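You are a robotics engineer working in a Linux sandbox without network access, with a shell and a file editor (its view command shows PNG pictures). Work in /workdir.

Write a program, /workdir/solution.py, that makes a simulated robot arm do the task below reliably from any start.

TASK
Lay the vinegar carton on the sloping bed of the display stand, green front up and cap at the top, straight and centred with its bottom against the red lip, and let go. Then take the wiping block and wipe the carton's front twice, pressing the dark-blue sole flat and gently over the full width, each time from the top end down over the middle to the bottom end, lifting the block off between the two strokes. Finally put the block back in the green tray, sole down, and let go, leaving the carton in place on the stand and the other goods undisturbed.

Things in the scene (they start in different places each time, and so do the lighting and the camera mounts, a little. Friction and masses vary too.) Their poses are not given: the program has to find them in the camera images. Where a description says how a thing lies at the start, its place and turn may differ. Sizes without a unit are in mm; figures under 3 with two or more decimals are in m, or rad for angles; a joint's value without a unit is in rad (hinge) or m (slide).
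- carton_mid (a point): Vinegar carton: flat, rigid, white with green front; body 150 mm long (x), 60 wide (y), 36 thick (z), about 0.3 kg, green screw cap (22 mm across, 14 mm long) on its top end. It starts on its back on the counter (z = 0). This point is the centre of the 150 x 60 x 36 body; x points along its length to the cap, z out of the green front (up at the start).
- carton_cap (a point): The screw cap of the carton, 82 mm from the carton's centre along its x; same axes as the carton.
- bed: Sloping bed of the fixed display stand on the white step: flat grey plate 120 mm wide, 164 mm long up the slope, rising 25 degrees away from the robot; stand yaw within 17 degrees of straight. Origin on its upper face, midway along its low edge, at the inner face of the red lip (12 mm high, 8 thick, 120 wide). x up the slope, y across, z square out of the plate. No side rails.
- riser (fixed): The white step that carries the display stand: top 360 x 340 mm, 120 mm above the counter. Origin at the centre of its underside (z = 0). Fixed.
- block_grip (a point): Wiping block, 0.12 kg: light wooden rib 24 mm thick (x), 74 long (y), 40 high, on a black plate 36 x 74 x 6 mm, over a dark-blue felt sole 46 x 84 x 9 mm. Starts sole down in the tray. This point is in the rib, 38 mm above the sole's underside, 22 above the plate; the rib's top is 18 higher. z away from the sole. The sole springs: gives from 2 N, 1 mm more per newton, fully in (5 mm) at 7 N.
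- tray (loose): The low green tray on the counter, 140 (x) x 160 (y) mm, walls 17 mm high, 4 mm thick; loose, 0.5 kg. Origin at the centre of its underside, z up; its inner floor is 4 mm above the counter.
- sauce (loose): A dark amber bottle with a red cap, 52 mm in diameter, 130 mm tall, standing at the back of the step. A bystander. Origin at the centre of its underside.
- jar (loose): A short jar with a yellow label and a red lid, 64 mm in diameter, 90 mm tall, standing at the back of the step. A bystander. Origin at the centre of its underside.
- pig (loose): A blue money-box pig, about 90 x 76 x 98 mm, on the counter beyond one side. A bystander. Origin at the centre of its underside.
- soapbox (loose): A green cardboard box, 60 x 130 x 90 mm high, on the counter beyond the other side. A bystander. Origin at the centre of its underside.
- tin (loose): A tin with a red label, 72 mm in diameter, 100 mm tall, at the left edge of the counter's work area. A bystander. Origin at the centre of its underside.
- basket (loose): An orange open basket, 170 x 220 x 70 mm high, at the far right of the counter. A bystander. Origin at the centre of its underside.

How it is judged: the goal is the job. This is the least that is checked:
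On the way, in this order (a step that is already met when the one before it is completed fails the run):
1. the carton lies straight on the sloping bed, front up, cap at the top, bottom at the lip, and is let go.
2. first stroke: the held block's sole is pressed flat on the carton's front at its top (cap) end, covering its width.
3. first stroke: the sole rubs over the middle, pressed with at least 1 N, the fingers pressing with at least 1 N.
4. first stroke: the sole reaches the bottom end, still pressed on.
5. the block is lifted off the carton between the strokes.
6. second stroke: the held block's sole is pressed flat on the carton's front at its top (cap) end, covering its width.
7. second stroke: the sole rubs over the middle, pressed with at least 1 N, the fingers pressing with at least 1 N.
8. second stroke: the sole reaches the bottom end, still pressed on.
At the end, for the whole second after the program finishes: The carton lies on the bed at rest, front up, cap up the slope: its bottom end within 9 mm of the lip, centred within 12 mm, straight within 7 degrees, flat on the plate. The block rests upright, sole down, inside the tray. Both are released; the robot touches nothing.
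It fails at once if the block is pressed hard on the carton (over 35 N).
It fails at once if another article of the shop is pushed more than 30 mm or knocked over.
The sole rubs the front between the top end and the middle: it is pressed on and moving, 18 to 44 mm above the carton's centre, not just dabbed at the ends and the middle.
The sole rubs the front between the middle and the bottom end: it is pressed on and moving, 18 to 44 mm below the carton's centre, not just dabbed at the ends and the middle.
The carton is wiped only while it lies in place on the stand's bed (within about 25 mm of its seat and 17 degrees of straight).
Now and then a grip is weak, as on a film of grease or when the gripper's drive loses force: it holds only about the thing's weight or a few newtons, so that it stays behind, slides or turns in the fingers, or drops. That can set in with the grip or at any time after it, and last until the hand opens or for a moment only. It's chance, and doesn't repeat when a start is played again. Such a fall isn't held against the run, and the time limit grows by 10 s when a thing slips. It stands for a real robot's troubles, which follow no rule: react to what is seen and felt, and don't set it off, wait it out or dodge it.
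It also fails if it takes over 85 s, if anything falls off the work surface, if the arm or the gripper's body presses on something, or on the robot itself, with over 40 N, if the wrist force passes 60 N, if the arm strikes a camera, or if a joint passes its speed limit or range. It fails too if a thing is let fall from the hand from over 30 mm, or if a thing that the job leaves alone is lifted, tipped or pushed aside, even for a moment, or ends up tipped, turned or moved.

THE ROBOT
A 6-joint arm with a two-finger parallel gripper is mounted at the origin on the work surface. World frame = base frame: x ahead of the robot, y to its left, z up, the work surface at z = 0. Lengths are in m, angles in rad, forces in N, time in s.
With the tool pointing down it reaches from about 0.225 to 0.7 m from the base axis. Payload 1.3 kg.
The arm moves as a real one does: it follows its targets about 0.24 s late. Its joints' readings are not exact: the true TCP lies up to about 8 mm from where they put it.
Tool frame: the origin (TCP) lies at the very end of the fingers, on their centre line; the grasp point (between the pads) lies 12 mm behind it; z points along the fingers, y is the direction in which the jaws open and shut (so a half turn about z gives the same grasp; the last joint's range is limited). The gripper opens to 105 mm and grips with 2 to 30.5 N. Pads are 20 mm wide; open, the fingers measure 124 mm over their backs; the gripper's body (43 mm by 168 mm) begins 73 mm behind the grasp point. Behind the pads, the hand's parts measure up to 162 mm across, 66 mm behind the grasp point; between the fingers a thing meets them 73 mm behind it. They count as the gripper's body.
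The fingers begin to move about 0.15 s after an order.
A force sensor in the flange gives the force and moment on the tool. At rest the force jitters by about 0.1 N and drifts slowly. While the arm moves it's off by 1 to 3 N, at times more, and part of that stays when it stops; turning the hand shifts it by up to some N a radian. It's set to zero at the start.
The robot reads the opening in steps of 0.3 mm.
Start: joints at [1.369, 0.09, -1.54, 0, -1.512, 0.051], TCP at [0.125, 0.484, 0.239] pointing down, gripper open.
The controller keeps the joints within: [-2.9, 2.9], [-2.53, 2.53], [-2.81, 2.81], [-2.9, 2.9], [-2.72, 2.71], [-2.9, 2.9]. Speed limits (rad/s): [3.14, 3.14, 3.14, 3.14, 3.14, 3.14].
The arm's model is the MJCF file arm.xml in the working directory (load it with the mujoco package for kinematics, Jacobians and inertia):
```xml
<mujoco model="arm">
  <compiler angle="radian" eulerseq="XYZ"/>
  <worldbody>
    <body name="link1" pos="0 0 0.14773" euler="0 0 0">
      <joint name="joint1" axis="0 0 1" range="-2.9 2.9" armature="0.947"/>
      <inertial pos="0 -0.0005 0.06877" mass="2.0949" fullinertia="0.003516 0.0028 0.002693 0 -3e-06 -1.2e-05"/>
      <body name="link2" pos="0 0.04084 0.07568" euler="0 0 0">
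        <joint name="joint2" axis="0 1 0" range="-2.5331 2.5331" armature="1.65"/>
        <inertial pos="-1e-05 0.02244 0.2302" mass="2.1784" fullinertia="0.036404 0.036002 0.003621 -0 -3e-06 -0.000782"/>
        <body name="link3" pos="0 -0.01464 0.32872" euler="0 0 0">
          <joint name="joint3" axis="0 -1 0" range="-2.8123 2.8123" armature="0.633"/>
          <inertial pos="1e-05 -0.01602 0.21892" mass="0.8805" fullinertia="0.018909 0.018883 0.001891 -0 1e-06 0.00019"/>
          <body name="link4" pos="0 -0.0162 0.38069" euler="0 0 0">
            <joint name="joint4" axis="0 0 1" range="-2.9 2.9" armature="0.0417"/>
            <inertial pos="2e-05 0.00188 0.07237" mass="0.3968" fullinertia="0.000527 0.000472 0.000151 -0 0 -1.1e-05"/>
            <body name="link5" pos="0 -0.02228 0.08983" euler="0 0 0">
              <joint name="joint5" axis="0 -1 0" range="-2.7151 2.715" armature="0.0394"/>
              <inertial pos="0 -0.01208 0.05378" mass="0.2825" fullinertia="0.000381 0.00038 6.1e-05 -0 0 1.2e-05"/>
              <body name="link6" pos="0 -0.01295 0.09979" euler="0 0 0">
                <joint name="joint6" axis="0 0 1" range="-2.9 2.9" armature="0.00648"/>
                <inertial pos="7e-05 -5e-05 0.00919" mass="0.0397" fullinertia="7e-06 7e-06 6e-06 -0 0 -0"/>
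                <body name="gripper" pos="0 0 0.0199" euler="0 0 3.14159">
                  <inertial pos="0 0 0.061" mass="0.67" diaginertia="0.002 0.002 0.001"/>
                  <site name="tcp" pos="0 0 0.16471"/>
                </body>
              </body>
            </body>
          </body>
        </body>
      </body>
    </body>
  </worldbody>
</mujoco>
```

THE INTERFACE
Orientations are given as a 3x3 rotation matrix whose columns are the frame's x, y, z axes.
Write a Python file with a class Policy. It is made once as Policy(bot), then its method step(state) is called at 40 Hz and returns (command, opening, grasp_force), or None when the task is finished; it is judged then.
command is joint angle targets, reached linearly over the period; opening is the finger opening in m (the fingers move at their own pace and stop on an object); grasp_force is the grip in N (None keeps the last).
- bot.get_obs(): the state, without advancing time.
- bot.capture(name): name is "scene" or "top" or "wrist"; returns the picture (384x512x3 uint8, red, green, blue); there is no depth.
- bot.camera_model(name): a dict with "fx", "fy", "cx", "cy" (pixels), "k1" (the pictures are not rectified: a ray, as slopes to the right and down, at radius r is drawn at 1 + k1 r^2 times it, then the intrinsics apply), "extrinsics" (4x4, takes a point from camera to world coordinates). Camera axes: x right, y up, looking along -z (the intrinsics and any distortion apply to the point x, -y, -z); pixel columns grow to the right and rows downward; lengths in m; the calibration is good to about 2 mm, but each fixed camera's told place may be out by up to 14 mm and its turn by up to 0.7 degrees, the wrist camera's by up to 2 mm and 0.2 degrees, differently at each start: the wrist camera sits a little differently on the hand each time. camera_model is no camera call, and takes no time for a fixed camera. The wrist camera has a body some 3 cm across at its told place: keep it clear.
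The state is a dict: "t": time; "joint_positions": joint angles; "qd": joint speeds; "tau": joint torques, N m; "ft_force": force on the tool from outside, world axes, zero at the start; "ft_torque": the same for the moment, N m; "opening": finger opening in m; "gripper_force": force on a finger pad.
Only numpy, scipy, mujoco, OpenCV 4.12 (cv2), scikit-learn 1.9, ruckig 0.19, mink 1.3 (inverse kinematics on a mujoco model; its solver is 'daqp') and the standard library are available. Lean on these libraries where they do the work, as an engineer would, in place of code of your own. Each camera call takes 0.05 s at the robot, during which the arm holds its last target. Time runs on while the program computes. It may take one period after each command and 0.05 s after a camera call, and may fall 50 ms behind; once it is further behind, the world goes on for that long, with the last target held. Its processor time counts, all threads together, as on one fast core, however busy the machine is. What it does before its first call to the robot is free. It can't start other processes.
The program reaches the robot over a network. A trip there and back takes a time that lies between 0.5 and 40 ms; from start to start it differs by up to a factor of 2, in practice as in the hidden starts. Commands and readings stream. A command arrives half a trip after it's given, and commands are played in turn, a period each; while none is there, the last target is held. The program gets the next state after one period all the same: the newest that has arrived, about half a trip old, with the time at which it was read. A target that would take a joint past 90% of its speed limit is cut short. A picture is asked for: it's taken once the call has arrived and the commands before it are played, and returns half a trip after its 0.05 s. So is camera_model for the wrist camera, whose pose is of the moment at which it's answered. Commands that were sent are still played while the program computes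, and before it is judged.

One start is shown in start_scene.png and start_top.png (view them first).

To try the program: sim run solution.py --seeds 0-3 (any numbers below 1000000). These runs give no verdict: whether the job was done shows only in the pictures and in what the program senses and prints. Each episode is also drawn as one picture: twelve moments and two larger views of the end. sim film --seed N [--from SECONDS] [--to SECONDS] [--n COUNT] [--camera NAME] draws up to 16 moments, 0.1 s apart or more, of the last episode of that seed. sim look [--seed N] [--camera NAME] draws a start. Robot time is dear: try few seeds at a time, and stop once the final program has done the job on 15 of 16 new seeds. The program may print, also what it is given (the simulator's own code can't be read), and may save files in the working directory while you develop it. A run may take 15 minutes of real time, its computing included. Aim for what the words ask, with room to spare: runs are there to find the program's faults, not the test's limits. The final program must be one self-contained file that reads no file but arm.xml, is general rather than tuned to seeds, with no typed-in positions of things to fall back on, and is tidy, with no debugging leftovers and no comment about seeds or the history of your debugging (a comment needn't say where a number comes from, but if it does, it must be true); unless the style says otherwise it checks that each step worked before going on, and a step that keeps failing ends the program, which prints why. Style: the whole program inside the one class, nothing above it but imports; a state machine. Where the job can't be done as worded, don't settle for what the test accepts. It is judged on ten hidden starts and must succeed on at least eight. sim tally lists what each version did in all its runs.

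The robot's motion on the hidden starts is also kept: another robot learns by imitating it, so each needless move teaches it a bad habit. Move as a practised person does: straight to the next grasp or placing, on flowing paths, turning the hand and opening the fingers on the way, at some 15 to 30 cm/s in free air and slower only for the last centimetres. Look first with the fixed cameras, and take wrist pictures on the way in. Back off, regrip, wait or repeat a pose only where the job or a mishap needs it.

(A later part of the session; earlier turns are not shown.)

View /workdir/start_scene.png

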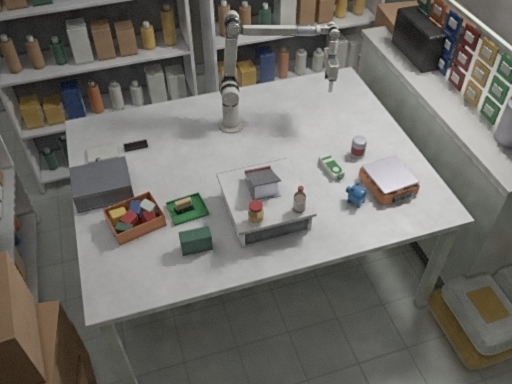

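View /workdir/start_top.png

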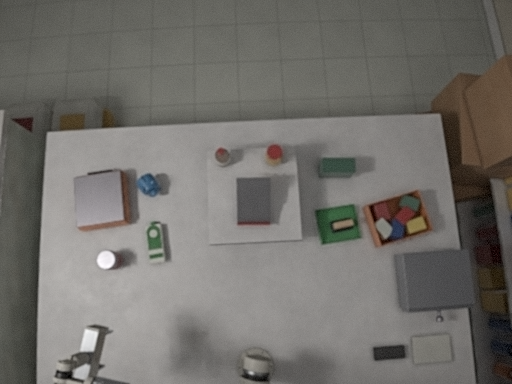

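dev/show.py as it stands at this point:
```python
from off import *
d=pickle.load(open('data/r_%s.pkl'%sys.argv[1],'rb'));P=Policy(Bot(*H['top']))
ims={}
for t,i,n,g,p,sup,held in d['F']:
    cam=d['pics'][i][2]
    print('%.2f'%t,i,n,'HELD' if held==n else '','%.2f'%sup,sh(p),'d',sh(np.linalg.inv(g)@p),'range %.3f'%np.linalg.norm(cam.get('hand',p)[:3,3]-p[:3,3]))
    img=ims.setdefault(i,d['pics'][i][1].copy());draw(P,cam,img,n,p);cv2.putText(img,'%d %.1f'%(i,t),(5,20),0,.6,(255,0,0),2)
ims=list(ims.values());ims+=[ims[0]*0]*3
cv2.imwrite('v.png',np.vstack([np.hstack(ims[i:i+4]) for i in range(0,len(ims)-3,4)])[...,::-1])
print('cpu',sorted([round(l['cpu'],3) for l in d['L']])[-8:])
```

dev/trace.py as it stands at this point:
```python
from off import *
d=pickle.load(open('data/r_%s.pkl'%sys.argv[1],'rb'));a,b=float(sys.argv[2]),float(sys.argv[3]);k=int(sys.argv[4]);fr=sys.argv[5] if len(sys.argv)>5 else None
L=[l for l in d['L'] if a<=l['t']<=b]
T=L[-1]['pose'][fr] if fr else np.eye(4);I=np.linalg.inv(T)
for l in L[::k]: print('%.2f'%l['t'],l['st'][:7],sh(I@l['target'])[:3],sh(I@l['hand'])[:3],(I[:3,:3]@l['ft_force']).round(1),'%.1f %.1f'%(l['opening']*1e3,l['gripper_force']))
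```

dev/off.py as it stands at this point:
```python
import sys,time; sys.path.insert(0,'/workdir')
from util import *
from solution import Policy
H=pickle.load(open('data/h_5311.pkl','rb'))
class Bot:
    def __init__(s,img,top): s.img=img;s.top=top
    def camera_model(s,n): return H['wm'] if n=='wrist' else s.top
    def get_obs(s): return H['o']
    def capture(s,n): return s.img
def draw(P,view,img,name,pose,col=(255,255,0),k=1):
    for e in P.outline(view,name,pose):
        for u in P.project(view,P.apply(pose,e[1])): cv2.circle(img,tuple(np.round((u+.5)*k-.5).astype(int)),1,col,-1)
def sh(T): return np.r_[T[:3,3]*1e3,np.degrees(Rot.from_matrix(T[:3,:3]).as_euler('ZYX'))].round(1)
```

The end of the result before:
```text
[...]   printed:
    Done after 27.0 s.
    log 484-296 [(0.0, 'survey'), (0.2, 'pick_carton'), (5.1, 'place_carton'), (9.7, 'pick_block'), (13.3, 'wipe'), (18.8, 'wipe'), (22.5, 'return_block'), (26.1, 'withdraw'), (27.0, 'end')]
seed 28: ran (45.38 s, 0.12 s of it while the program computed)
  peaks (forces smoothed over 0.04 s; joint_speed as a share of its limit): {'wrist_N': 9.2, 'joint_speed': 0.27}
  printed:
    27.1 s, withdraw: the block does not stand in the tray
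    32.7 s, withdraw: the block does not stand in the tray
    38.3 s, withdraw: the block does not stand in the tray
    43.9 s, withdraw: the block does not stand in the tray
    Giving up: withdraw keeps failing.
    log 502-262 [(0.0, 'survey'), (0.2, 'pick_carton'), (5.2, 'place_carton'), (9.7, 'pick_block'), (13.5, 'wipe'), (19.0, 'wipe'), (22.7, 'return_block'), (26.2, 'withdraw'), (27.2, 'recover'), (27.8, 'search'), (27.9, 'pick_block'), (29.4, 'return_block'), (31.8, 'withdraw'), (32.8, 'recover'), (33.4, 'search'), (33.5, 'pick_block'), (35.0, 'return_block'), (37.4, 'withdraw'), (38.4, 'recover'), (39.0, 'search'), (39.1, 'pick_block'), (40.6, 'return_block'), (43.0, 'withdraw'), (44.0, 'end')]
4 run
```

```bash
cd /workdir; python dev/show.py 502-262 | head -32; python dev/show.py 561+289 | head -32
```

View /workdir/v.png

```text
3.43 1 carton  1.00 [ 505.4 -280.    36.2   -6.7   -0.     0. ] d [-0.6 -0.1  0.2 -0.7 -0.   0. ] range 0.202
4.03 2 carton  1.00 [ 505.1 -277.6   35.6   -6.3   -0.     0. ] d [-0.6  2.4 -0.6  0.4 -0.  -0. ] range 0.098
5.89 3 carton HELD 0.97 [ 500.5 -288.5   75.6   -6.2   -0.     0.1] d [-0.1  1.7  2.8  0.1 -0.7 -0.2] range 0.020
7.04 4 carton HELD 0.97 [ 512.4 -210.3  311.     2.5  -10.3    1.1] d [ 0.  0. -0. -0.  0.  0.] range 0.020
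7.04 4 bed  0.98 [514.9 -97.9 156.   12.9 -25.1   0.1] d [ 0.1  2.7 -0.2 -1.9 -0.1 -0.8] range 0.177
7.69 5 carton HELD 0.97 [545.2 -97.6 278.3  12.5 -24.4   0. ] d [-0. -0. -0. -0.  0.  0.] range 0.020
7.69 5 bed  1.00 [513.  -97.8 155.5  12.2 -25.1   0.1] d [-1.9  0.5  0.3 -0.6 -0.  -0.3] range 0.112
10.36 6 carton  1.00 [564.3 -86.  217.   12.5 -25.3   0.2] d [ 1.8 -0.4 -1.2  0.2 -0.1  0.2] range 0.017
10.36 6 bed  0.95 [513.3 -99.3 155.9  12.6 -25.1   0.1] d [ 0.2 -1.5  0.4  0.4 -0.   0.2] range 0.087
11.80 7 block  0.90 [ 531.7  319.4    3.7 -167.9    0.1   -0. ] d [ 0.7 -0.9 -0.3  0.1  0.1 -0. ] range 0.244
11.80 7 tray  1.00 [544.9 325.9 -11.2  23.1   0.    0. ] d [  3.5   0.3 -10.9  -0.9   0.    0. ] range 0.260
12.42 8 block  0.96 [ 530.2  317.5    4.9 -168.     0.1   -0. ] d [ 1.9  1.5  1.2 -0.1  0.1  0. ] range 0.142
14.22 9 block HELD 0.92 [ 526.8  314.9   46.4 -167.9   -0.1   -0.3] d [ 1.5  0.8  1.3  0.1  0.3 -0.5] range 0.026
16.02 10 block HELD 0.89 [ 575.7  -21.8  287.8 -167.6   21.1    0.6] d [ 0.1  0.6  0.3 -0.  -0.1  1. ] range 0.025
16.02 10 bed  0.73 [ 511.7 -101.3  153.5   12.7  -25.1    0.1] d [-2.8 -1.6 -1.4  0.2  0.   0.1] range 0.186
16.02 10 carton  1.00 [563.3 -90.9 215.8  12.4 -25.3   0.2] d [-2.3 -4.6 -0.2 -0.1 -0.  -0.1] range 0.118
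19.68 11 block HELD 0.88 [ 521.7 -101.2  225.  -167.8   25.2    0.1] d [ 0.2  0.1 -0.7 -0.  -0.2  0.3] range 0.026
23.35 12 block HELD 0.92 [ 495.3 -102.1  216.5 -167.8   24.4   -0.1] d [ 0.1 -0.1 -1.1 -0.  -0.1  0.5] range 0.027
23.35 12 bed  0.97 [ 511.2 -101.2  155.6   12.7  -25.1    0.1] d [ 0.4  0.2  2.1 -0.1 -0.  -0. ] range 0.090
23.35 12 carton  1.00 [565.2 -88.5 217.4  12.4 -25.3   0.2] d [ 2.8  2.  -2.7 -0.   0.  -0. ] range 0.084
25.27 13 block HELD 0.91 [ 543.9  316.   112.6 -157.2    0.5   -1.7] d [-0.2 -1.  -0.5  0.1  0.1 -1.7] range 0.028
25.27 13 tray  0.94 [542.2 323.6  -9.5  23.3   0.    0. ] d [-0.8 -0.   1.7  0.2  0.   0. ] range 0.150
27.22 14 block  0.94 [ 544.4  325.2    6.1 -156.8    0.2   -0.1] d [-1.5 -0.5  3.7 -0.1  0.1  0. ] range 0.106
27.92 15 block  0.99 [ 544.6  325.2    6.3 -156.7    0.6    0.7] d [-0.2  0.1  0.3  0.1  0.4  0.8] range 0.116
30.11 16 block HELD 0.87 [ 541.7  321.9   45.4 -156.8    0.1    1.3] d [ 1.6  1.3  0.8 -0.   0.   0.4] range 0.026
30.88 17 block HELD 0.89 [ 543.8  326.4  115.4 -156.     0.3   -1.6] d [-0.1 -0.7 -0.7  0.6 -0.3 -1.6] range 0.027
30.88 17 tray  0.96 [542.  322.9  -9.9  23.3   0.    0.1] d [-0.5 -0.5 -0.4 -0.   0.   0. ] range 0.152
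32.82 18 block  1.00 [ 542.4  323.8    5.6 -156.8    0.2   -0.1] d [ 0.7 -0.8  3.3 -0.1  0.1 -0. ] range 0.105
33.52 19 block  0.96 [ 542.5  323.7    6.5 -156.7    0.5    1. ] d [-0.1  0.1  0.9  0.1  0.3  1.1] range 0.115
35.72 20 block HELD 0.89 [ 539.3  321.2   47.  -156.7    0.1    0.4] d [ 1.6  0.9  0.3  0.   0.  -0.7] range 0.026
36.48 21 block HELD 0.89 [ 543.4  325.2  116.2 -156.4    0.4    0.4] d [-0.   0.3  0.2  0.2 -0.1  0.5] range 0.026
36.48 21 tray  0.96 [542.  322.9  -9.8  23.3   0.1   0.1] d [ 0.1 -0.1  0.1 -0.   0.   0. ] range 0.152
2.11 1 carton  1.00 [557.3 285.7  35.2   8.4  -0.    0. ] d [-0.3  0.3 -0.8 -3.6 -0.   0. ] range 0.202
2.69 2 carton  1.00 [555.6 287.3  34.9   8.6  -0.    0. ] d [-1.5  1.8 -0.3  0.2 -0.   0. ] range 0.102
4.47 3 carton HELD 0.85 [551.2 295.1  74.1   8.6   0.2  -5.6] d [-0.  -1.6  4.2 -0.1 -0.5  6.6] range 0.019
4.47 3 carton HELD 0.80 [551.1 295.3  72.9   8.4  -0.4  -8.7] d [-0.1 -1.2 11.1 -0.4 -1.   3.6] range 0.018
4.47 3 carton HELD 0.47 [551.5 294.   68.9  10.   -3.8  -9.9] d [ 0.1 -1.6 14.9  0.4 -4.7  2.3] range 0.014
4.47 3 carton HELD 0.88 [551.3 295.1  74.3   8.7   0.2  -5.2] d [ 0.  -1.6 -3.5 -0.  -0.5  7. ] range 0.020
4.47 3 carton HELD 0.65 [551.3 295.1  71.8   9.2  -4.5 -11.2] d [ 1.1 -1.1  2.  -0.5  6.3  1. ] range 0.017
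4.47 3 carton HELD 0.65 [551.4 295.2  73.8   8.2   3.2  -7.5] d [-1.2 -1.5  3.8  0.1 -8.9  4.7] range 0.019
4.47 3 carton HELD 0.32 [552.4 295.6  61.4   9.1 -20.5 -11.4] d [-0.7  1.4 -7.9 -3.9  2.1  0.1] range 0.007
4.47 3 carton HELD 0.30 [555.4 296.7  77.3   5.   17.6 -12.7] d [-0.2 -1.3  8.3  0.2 -5.6  0.1] range 0.023
5.65 4 carton HELD 0.98 [554.5 228.  303.7  10.7  -6.9  -4. ] d [ 0.2 -0.2  0.6  0.1 -0.4  4.3] range 0.020
5.65 4 bed  0.82 [533.1   4.4 155.6  16.  -25.1  -0.2] d [ 0.3  7.2  0.3 -1.9 -0.1 -1.1] range 0.256
6.63 5 carton HELD 0.99 [565.   23.  280.8  15.7 -24.6   0.5] d [ 0.   0.   0.1 -0.1  0.   0.9] range 0.020
6.63 5 bed  1.00 [535.6  -1.1 154.   16.  -25.1  -0.2] d [ 0.2 -6.  -1.9  0.   0.   0. ] range 0.118
9.19 6 carton  1.00 [586.2  12.9 216.4  16.2 -25.7   0.3] d [ 1.4 -0.5 -1.8  0.1 -0.5  0.7] range 0.017
9.19 6 bed  0.94 [535.6  -1.4 154.9  16.  -25.1  -0.2] d [ 0.3 -0.3  0.8  0.  -0.   0. ] range 0.086
10.43 7 block  0.99 [ 464.7 -320.2    0.7   12.2    0.    -0. ] d [-0.9  0.4 -2.9 -2.8  0.  -0. ] range 0.245
10.43 7 tray  0.99 [ 477.3 -326.    -4.6   16.4   -0.1   -0. ] d [ 0.8 -1.9 -1.2 -1.6 -0.1 -0. ] range 0.252
11.01 8 block  1.00 [ 465.9 -319.8    3.6   12.    -0.    -0. ] d [ 1.3  0.1  2.9 -0.2 -0.1  0. ] range 0.145
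12.77 9 block HELD 0.89 [ 464.4 -316.8   38.6   12.3   -0.     0.5] d [ 1.4  0.9  2.2  0.3 -0.4  0.1] range 0.025
14.45 10 block HELD 0.84 [582.5 -36.2 285.1  15.5 -21.4   1. ] d [ 0.1  0.3  0.2  0.1 -0.1  0.6] range 0.024
14.45 10 bed  0.90 [538.1  -2.2 155.3  16.  -25.1  -0.2] d [ 2.1 -1.4 -0.6 -0.1 -0.  -0. ] range 0.161
14.45 10 carton  1.00 [588.8  16.2 216.2  16.  -25.7   0.3] d [ 3.   2.5 -1.7 -0.1 -0.  -0.1] range 0.108
18.06 11 block HELD 0.82 [546.9   2.7 226.7  16.3 -25.8   0.6] d [-0.2  0.2  0.   0.4 -0.1  0.5] range 0.024
21.79 12 block HELD 0.84 [520.5  -4.  217.1  16.  -24.8   0.7] d [-0.  -0.   0.3 -0.   0.   0.1] range 0.024
21.79 12 bed  0.91 [537.1  -3.3 157.   16.4 -25.1  -0.2] d [-0.4 -0.7  2.   0.4 -0.   0.2] range 0.086
21.79 12 carton  1.00 [590.4  15.1 218.2  16.2 -25.7   0.3] d [ 1.9 -1.5 -1.6  0.2 -0.   0.1] range 0.086
23.27 13 block HELD 0.87 [ 478.3 -318.   121.9   16.6   -0.9   -1.7] d [-0.1 -0.9 -0.5  0.3  0.  -1.6] range 0.025
23.27 13 tray  0.94 [ 477.1 -325.2  -10.4   16.5   -0.1   -0. ] d [-0.6 -1.1 -5.9  0.1  0.  -0. ] range 0.157
25.23 14 block  0.99 [ 487.9 -322.7    4.3   16.9   -0.2   -0.2] d [10.3  0.5  3.1  0.5 -0.   0. ] range 0.103
25.92 15 block  1.00 [ 488.  -322.6    5.    17.    -0.4    0.5] d [ 0.1  0.   0.7  0.  -0.2  0.7] range 0.113
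28.05 16 block HELD 0.87 [ 486.7 -319.5   38.7   16.9   -0.1    0.5] d [ 1.4  1.1  0.7 -0.1 -0.  -0.5] range 0.026
```

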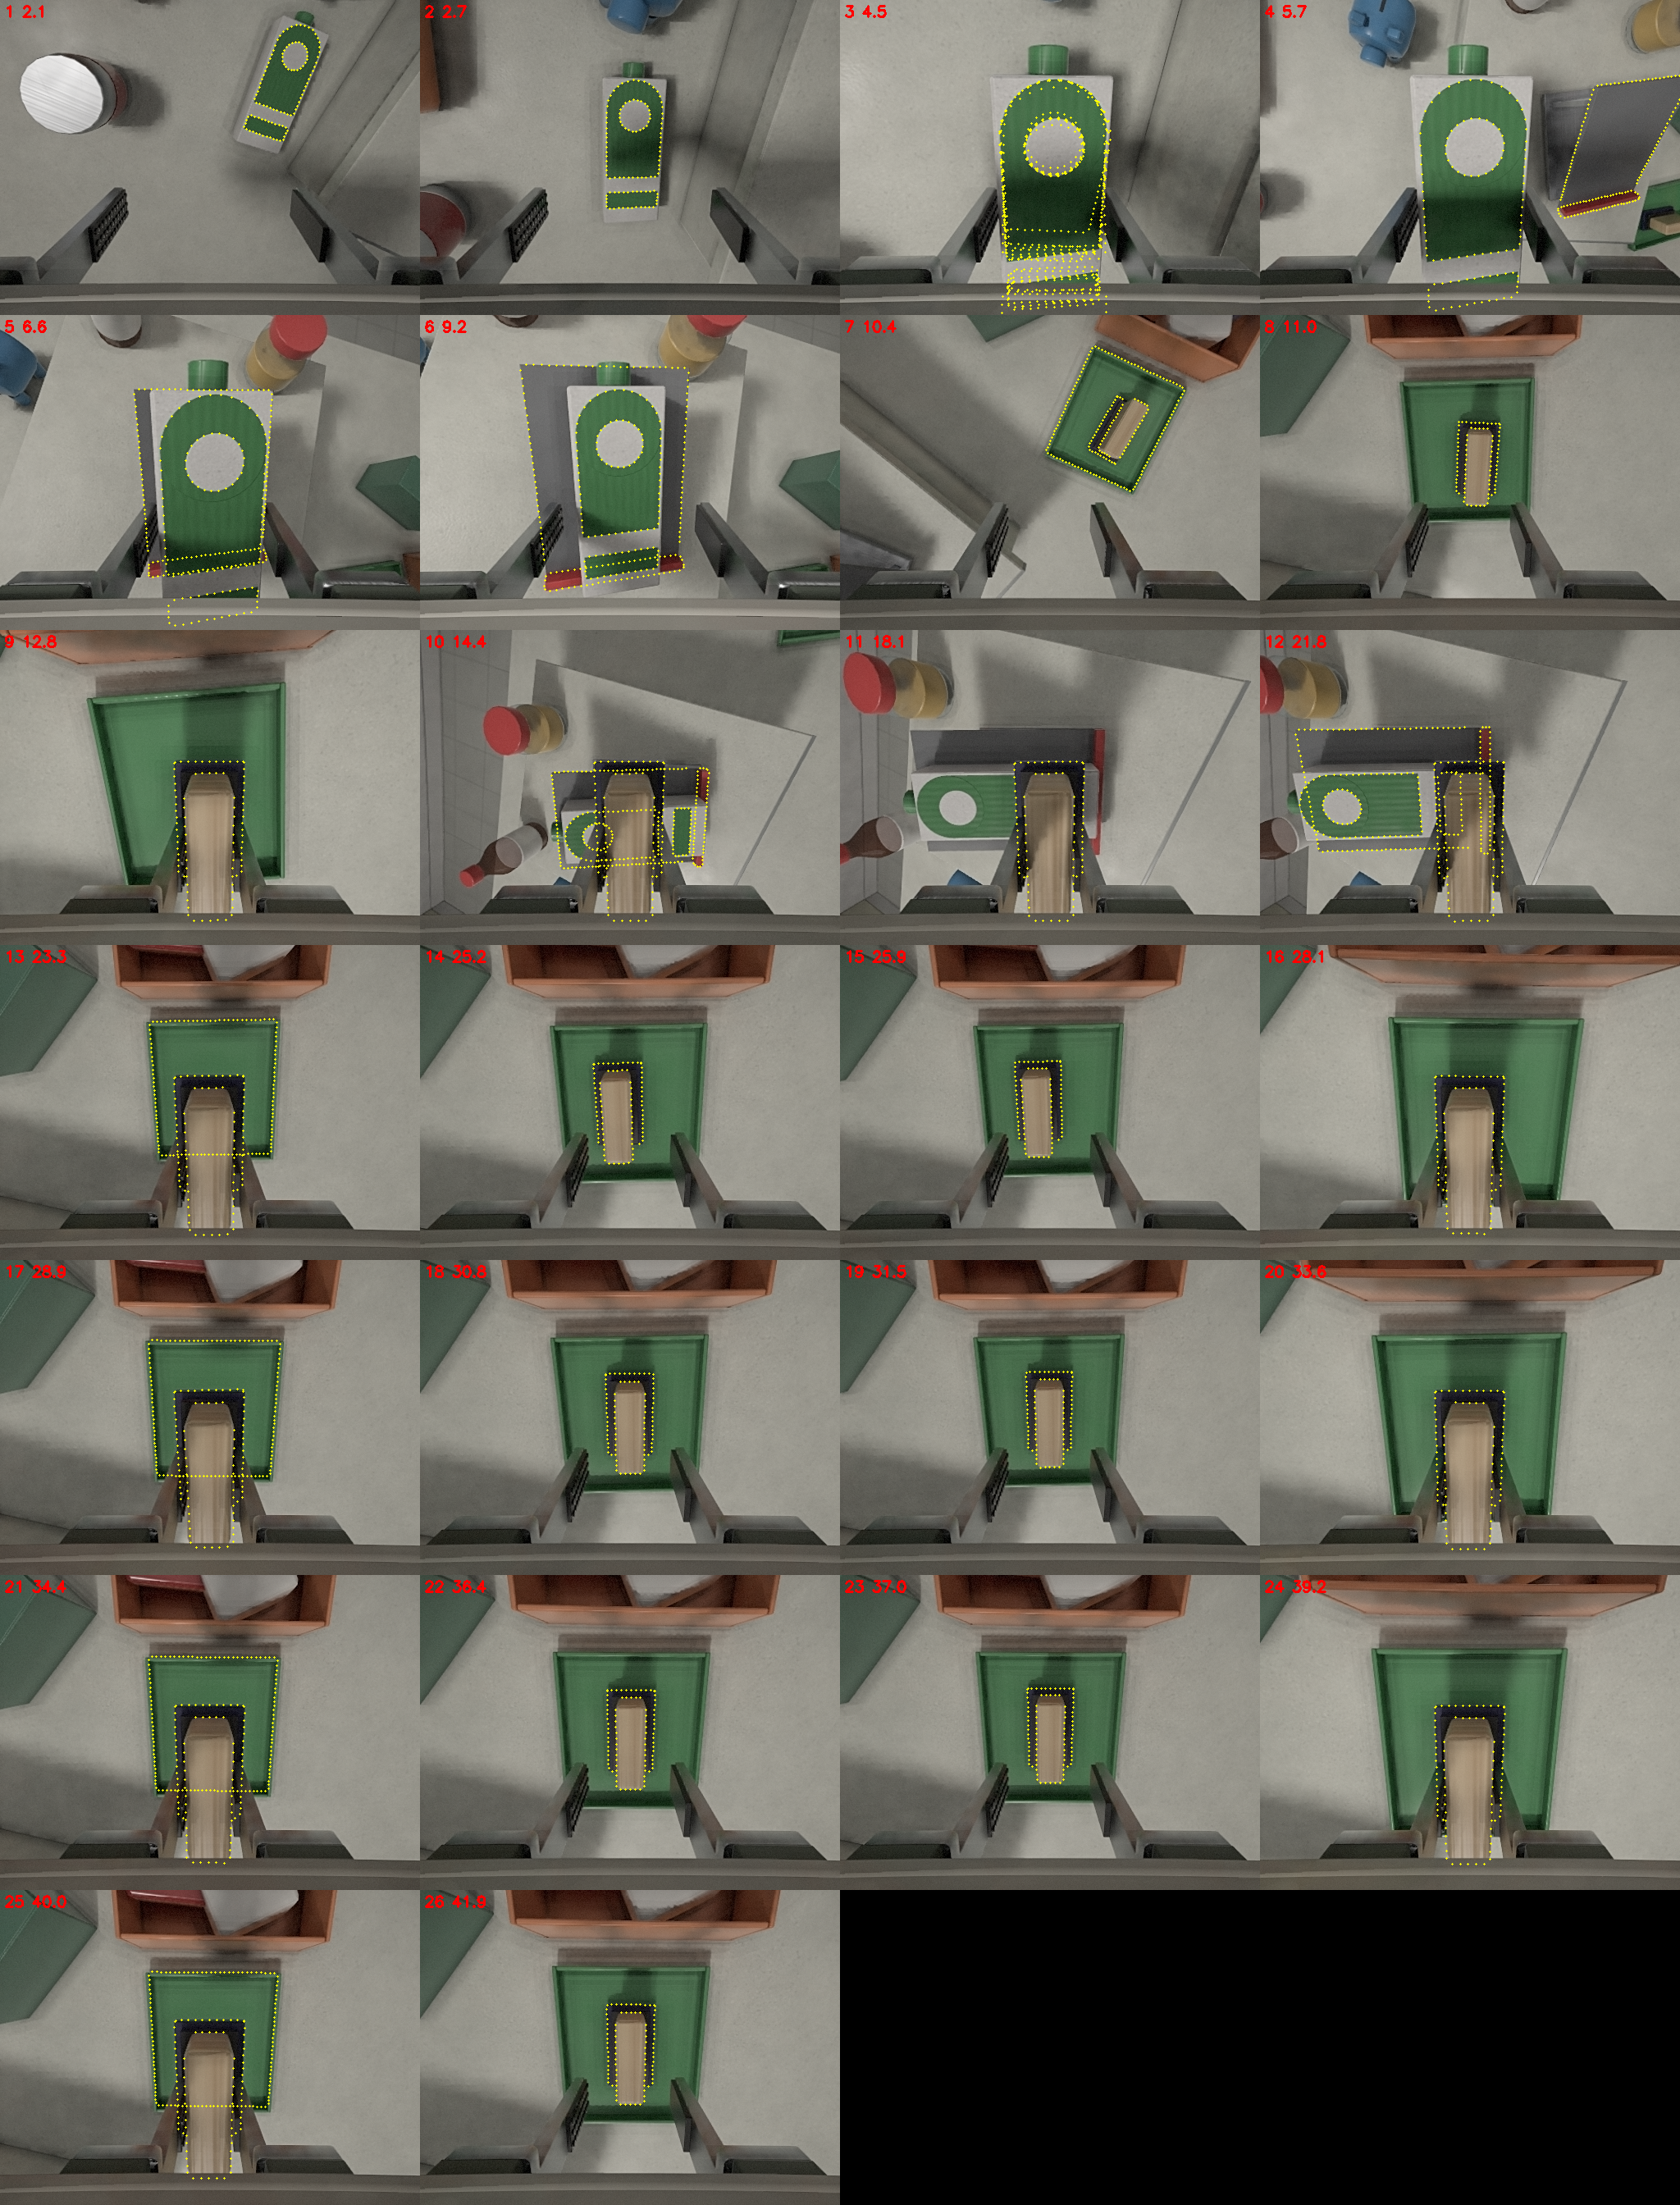

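```bash
cd /workdir; python dev/trace.py 561+289 23.4 24.7 2; python dev/trace.py 561+289 3.2 4.5 3; python - <<'E'
import sys;sys.path.insert(0,'dev')
from off import *
P=Policy(Bot(*H['top']))
for k in ('561+289','502-262','484-296','426+410'):
    d=pickle.load(open('data/r_%s.pkl'%k,'rb'))
    l=[l for l in d['L'] if l['st']=='place_carton'][0];I=np.linalg.inv(l['pose']['step'])
    print(k,sh(l['pose']['step']),sh(I@l['pose']['carton']),sh(I@l['hand']),l['opening'],[round(x['opening'],4) for x in d['L'] if x['st']=='place_carton'][::25])
    g=[(P.clearance(P.apply(x['hand'],P.hand_points(x['opening'])),l['pose']['step'],P.STEP).min(),x['t']) for x in d['L']];print(min(g))
E
sim film --seed 37 --from 3 --to 4.6 --n 4 --camera scene;sim film --seed 27 --from 2.4 --to 4 --n 6 --camera wrist
```

```text
23.40 return_ [ 476.4 -326.2   53.9] [ 476.2 -324.6  107.5] [ 5.4  0.1 -2.3] 23.8 28.0
23.45 return_ [ 476.4 -326.2   44.7] [ 476.2 -325.3   99.4] [ 6.   0.1 -1.6] 23.8 28.0
23.50 return_ [ 476.4 -326.2   37.6] [ 476.4 -326.    91.3] [ 6.1 -0.3 -1.2] 23.8 28.0
23.55 return_ [ 476.4 -326.2   32.3] [ 476.6 -326.5   82.4] [ 6.5 -1.3  0.2] 23.8 28.0
23.60 return_ [ 476.4 -326.2   28.1] [ 476.8 -326.6   72.8] [ 6.3 -0.4 -0.5] 23.8 28.0
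23.65 return_ [ 476.4 -326.2   25. ] [ 476.7 -326.6   63.2] [ 5.2  0.5 -1.3] 23.8 28.0
23.70 return_ [ 476.4 -326.2   23.1] [ 476.5 -326.5   54.2] [ 6.   0.5 -1.2] 23.8 28.0
23.75 return_ [ 476.4 -326.2   22.3] [ 476.3 -326.4   46.4] [ 5.7 -0.2 -1.6] 23.8 28.0
23.80 return_ [ 476.4 -326.2   21.7] [ 476.1 -326.3   39.9] [ 6.  -0.2 -0.9] 23.8 28.0
23.85 return_ [ 476.4 -326.2   21.1] [ 476.1 -326.2   34.8] [ 5.2 -0.2 -1. ] 23.8 28.0
23.90 return_ [ 476.4 -326.2   20.5] [ 476.1 -326.2   30.9] [ 5.7 -0.8 -1.2] 23.8 28.0
23.95 return_ [ 476.4 -326.2   19.9] [ 476.4 -326.4   28.7] [4.2 0.5 3. ] 23.8 28.0
24.00 return_ [ 476.8 -326.6   28.1] [ 477.1 -326.8   27.5] [4.5 0.8 4. ] 23.8 28.0
24.05 return_ [ 476.8 -326.6   28.1] [ 477.5 -327.1   26.7] [4.2 1.  5.5] 23.8 28.0
24.10 return_ [ 476.8 -326.6   28.1] [ 477.7 -327.2   26.1] [4.2 0.8 5.4] 23.8 28.0
24.15 return_ [ 476.8 -326.6   28.1] [ 477.7 -327.2   26.2] [4.3 0.7 5.8] 23.8 28.0
24.20 return_ [ 476.8 -326.6   28.1] [ 477.6 -327.1   25.9] [6.6 0.1 0.6] 27.6 0.2
24.25 withdra [ 476.8 -326.6   28.1] [ 477.3 -327.    25.8] [ 5.3 -0.4  1.2] 36.3 0.7
24.30 withdra [ 476.8 -326.6   28.6] [ 477.  -326.8   25.8] [ 5.3 -0.2  1.6] 45.8 0.8
24.35 withdra [ 476.8 -326.6   30.6] [ 476.7 -326.7   25.8] [ 5.1 -0.1  1.5] 49.9 0.8
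24.40 withdra [ 476.8 -326.6   34.3] [ 476.5 -326.6   25.8] [ 5.9 -1.   1.2] 51.2 0.8
24.45 withdra [ 476.8 -326.6   39.8] [ 476.4 -326.5   25.8] [ 6.  -1.1  1.5] 51.8 0.7
24.50 withdra [ 476.8 -326.6   47. ] [ 476.1 -326.3   25.9] [ 6.4 -1.   1.4] 52.0 0.7
24.55 withdra [ 476.8 -326.6   55.9] [ 475.5 -325.9   26.4] [ 6.9 -0.8  0.2] 52.0 0.2
24.60 withdra [ 476.8 -326.6   65.9] [ 474.5 -325.2   27.8] [ 6.   0.6 -0.1] 52.0 0.0
24.65 withdra [ 476.8 -326.6   75.9] [ 473.7 -324.7   30.6] [ 5.4 -0.6 -1.5] 52.0 0.0
24.70 withdra [ 476.8 -326.6   85.1] [ 473.4 -324.6   35.5] [ 5.7 -0.3 -1.1] 52.0 0.0
3.22 pick_ca [554.5 294.2  17. ] [555.2 294.2  33.7] [ 2.4  3.  -1.3] 93.8 0.0
3.29 pick_ca [554.5 294.2  17. ] [554.8 294.1  26.9] [ 2.   3.4 -1. ] 93.8 0.0
3.37 pick_ca [554.5 294.2  17. ] [554.7 294.1  22.6] [ 2.6  2.9 -0.8] 93.8 0.0
3.44 pick_ca [554.5 294.2  17. ] [554.7 294.2  20.2] [ 3.1  1.8 -0.7] 93.8 0.0
3.52 pick_ca [554.5 294.2  17. ] [554.8 294.3  19. ] [ 3.   2.1 -0.4] 93.8 0.0
3.59 pick_ca [554.5 294.2  17. ] [554.8 294.3  18.3] [ 2.9  2.6 -0.2] 90.0 0.0
3.67 pick_ca [554.5 294.2  17. ] [555.3 293.8  18.3] [ 3.1 -1.4  3.2] 76.2 1.6
3.74 pick_ca [554.5 294.2  17. ] [555.2 294.   18.1] [2.5 2.  0.5] 63.4 27.3
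3.82 place_c [554.5 294.2  17.2] [555.2 294.   18.1] [2.8 1.  1.3] 63.1 27.3
3.89 place_c [554.5 294.2  19.5] [555.2 294.   18.1] [3.1 0.3 1.4] 63.1 27.3
3.97 place_c [554.5 294.2  25.8] [555.1 294.1  18.1] [3.4 0.2 1.4] 63.1 27.3
4.04 place_c [554.5 294.2  36. ] [555.1 294.2  18.1] [3.5 0.3 1.4] 63.1 27.3
4.12 place_c [554.5 294.2  50.1] [554.5 294.2  18.1] [ 4.2  2.8 -0. ] 63.1 27.3
4.19 place_c [554.5 294.2  68.1] [551.8 292.7  18.5] [ 1.9  2.3 -5. ] 63.1 26.9
4.27 place_c [554.5 294.2  88.8] [549.9 291.4  23.6] [ 1.7  2.5 -5.2] 63.1 26.9
4.34 place_c [554.5 294.2 109.8] [550.3 291.6  35.8] [ 3.1  2.6 -5.6] 63.1 26.9
561+289 [638.1  43.9 119.2   0.    0.    0. ] [-82.5 243.4 -84.3   8.6  -0.    0. ] [ -83.   250.1 -101.1    8.7   -0.1  168. ] 0.06314299999999999 [0.0631, 0.0631, 0.0631, 0.0631, 0.0631, 0.0631, 0.0631]
(np.float64(0.012068143833404342), 4.2167)
502-262 [631.5 -23.8 120.2   0.    0.    0. ] [-126.4 -253.8  -84.6   -6.3   -0.     0. ] [-127.8 -268.3 -101.8   -6.3   -0.1  180. ] 0.05989099999999999 [0.0599, 0.0599, 0.0599, 0.0599, 0.0599, 0.0599, 0.0599]
(np.float64(0.010291013550668776), 5.7)
484-296 [670.  -39.  118.9   0.    0.    0. ] [-200.6 -244.9  -85.1    7.5   -0.    -0. ] [-199.2 -251.8 -102.1    7.5   -0.1 -171. ] 0.062329999999999997 [0.0623, 0.0623, 0.0623, 0.0623, 0.0623, 0.0623, 0.0623]
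(np.float64(0.01199968174176908), 5.0667)
426+410 [674.3 -29.5 119.2   0.    0.    0. ] [-254.8  450.8  -85.1   -1.4   -0.     0. ] [-254.6  451.1 -102.3   -1.4   -0.1 -179.9] 0.05989099999999999 [0.0599, 0.0599, 0.0599, 0.0599, 0.0599, 0.0599, 0.0599, 0.0599]
(np.float64(0.07461525151543216), 8.6333)
picture: /workdir/pics/part_1_37.png
picture: /workdir/pics/part_2_27.png
```

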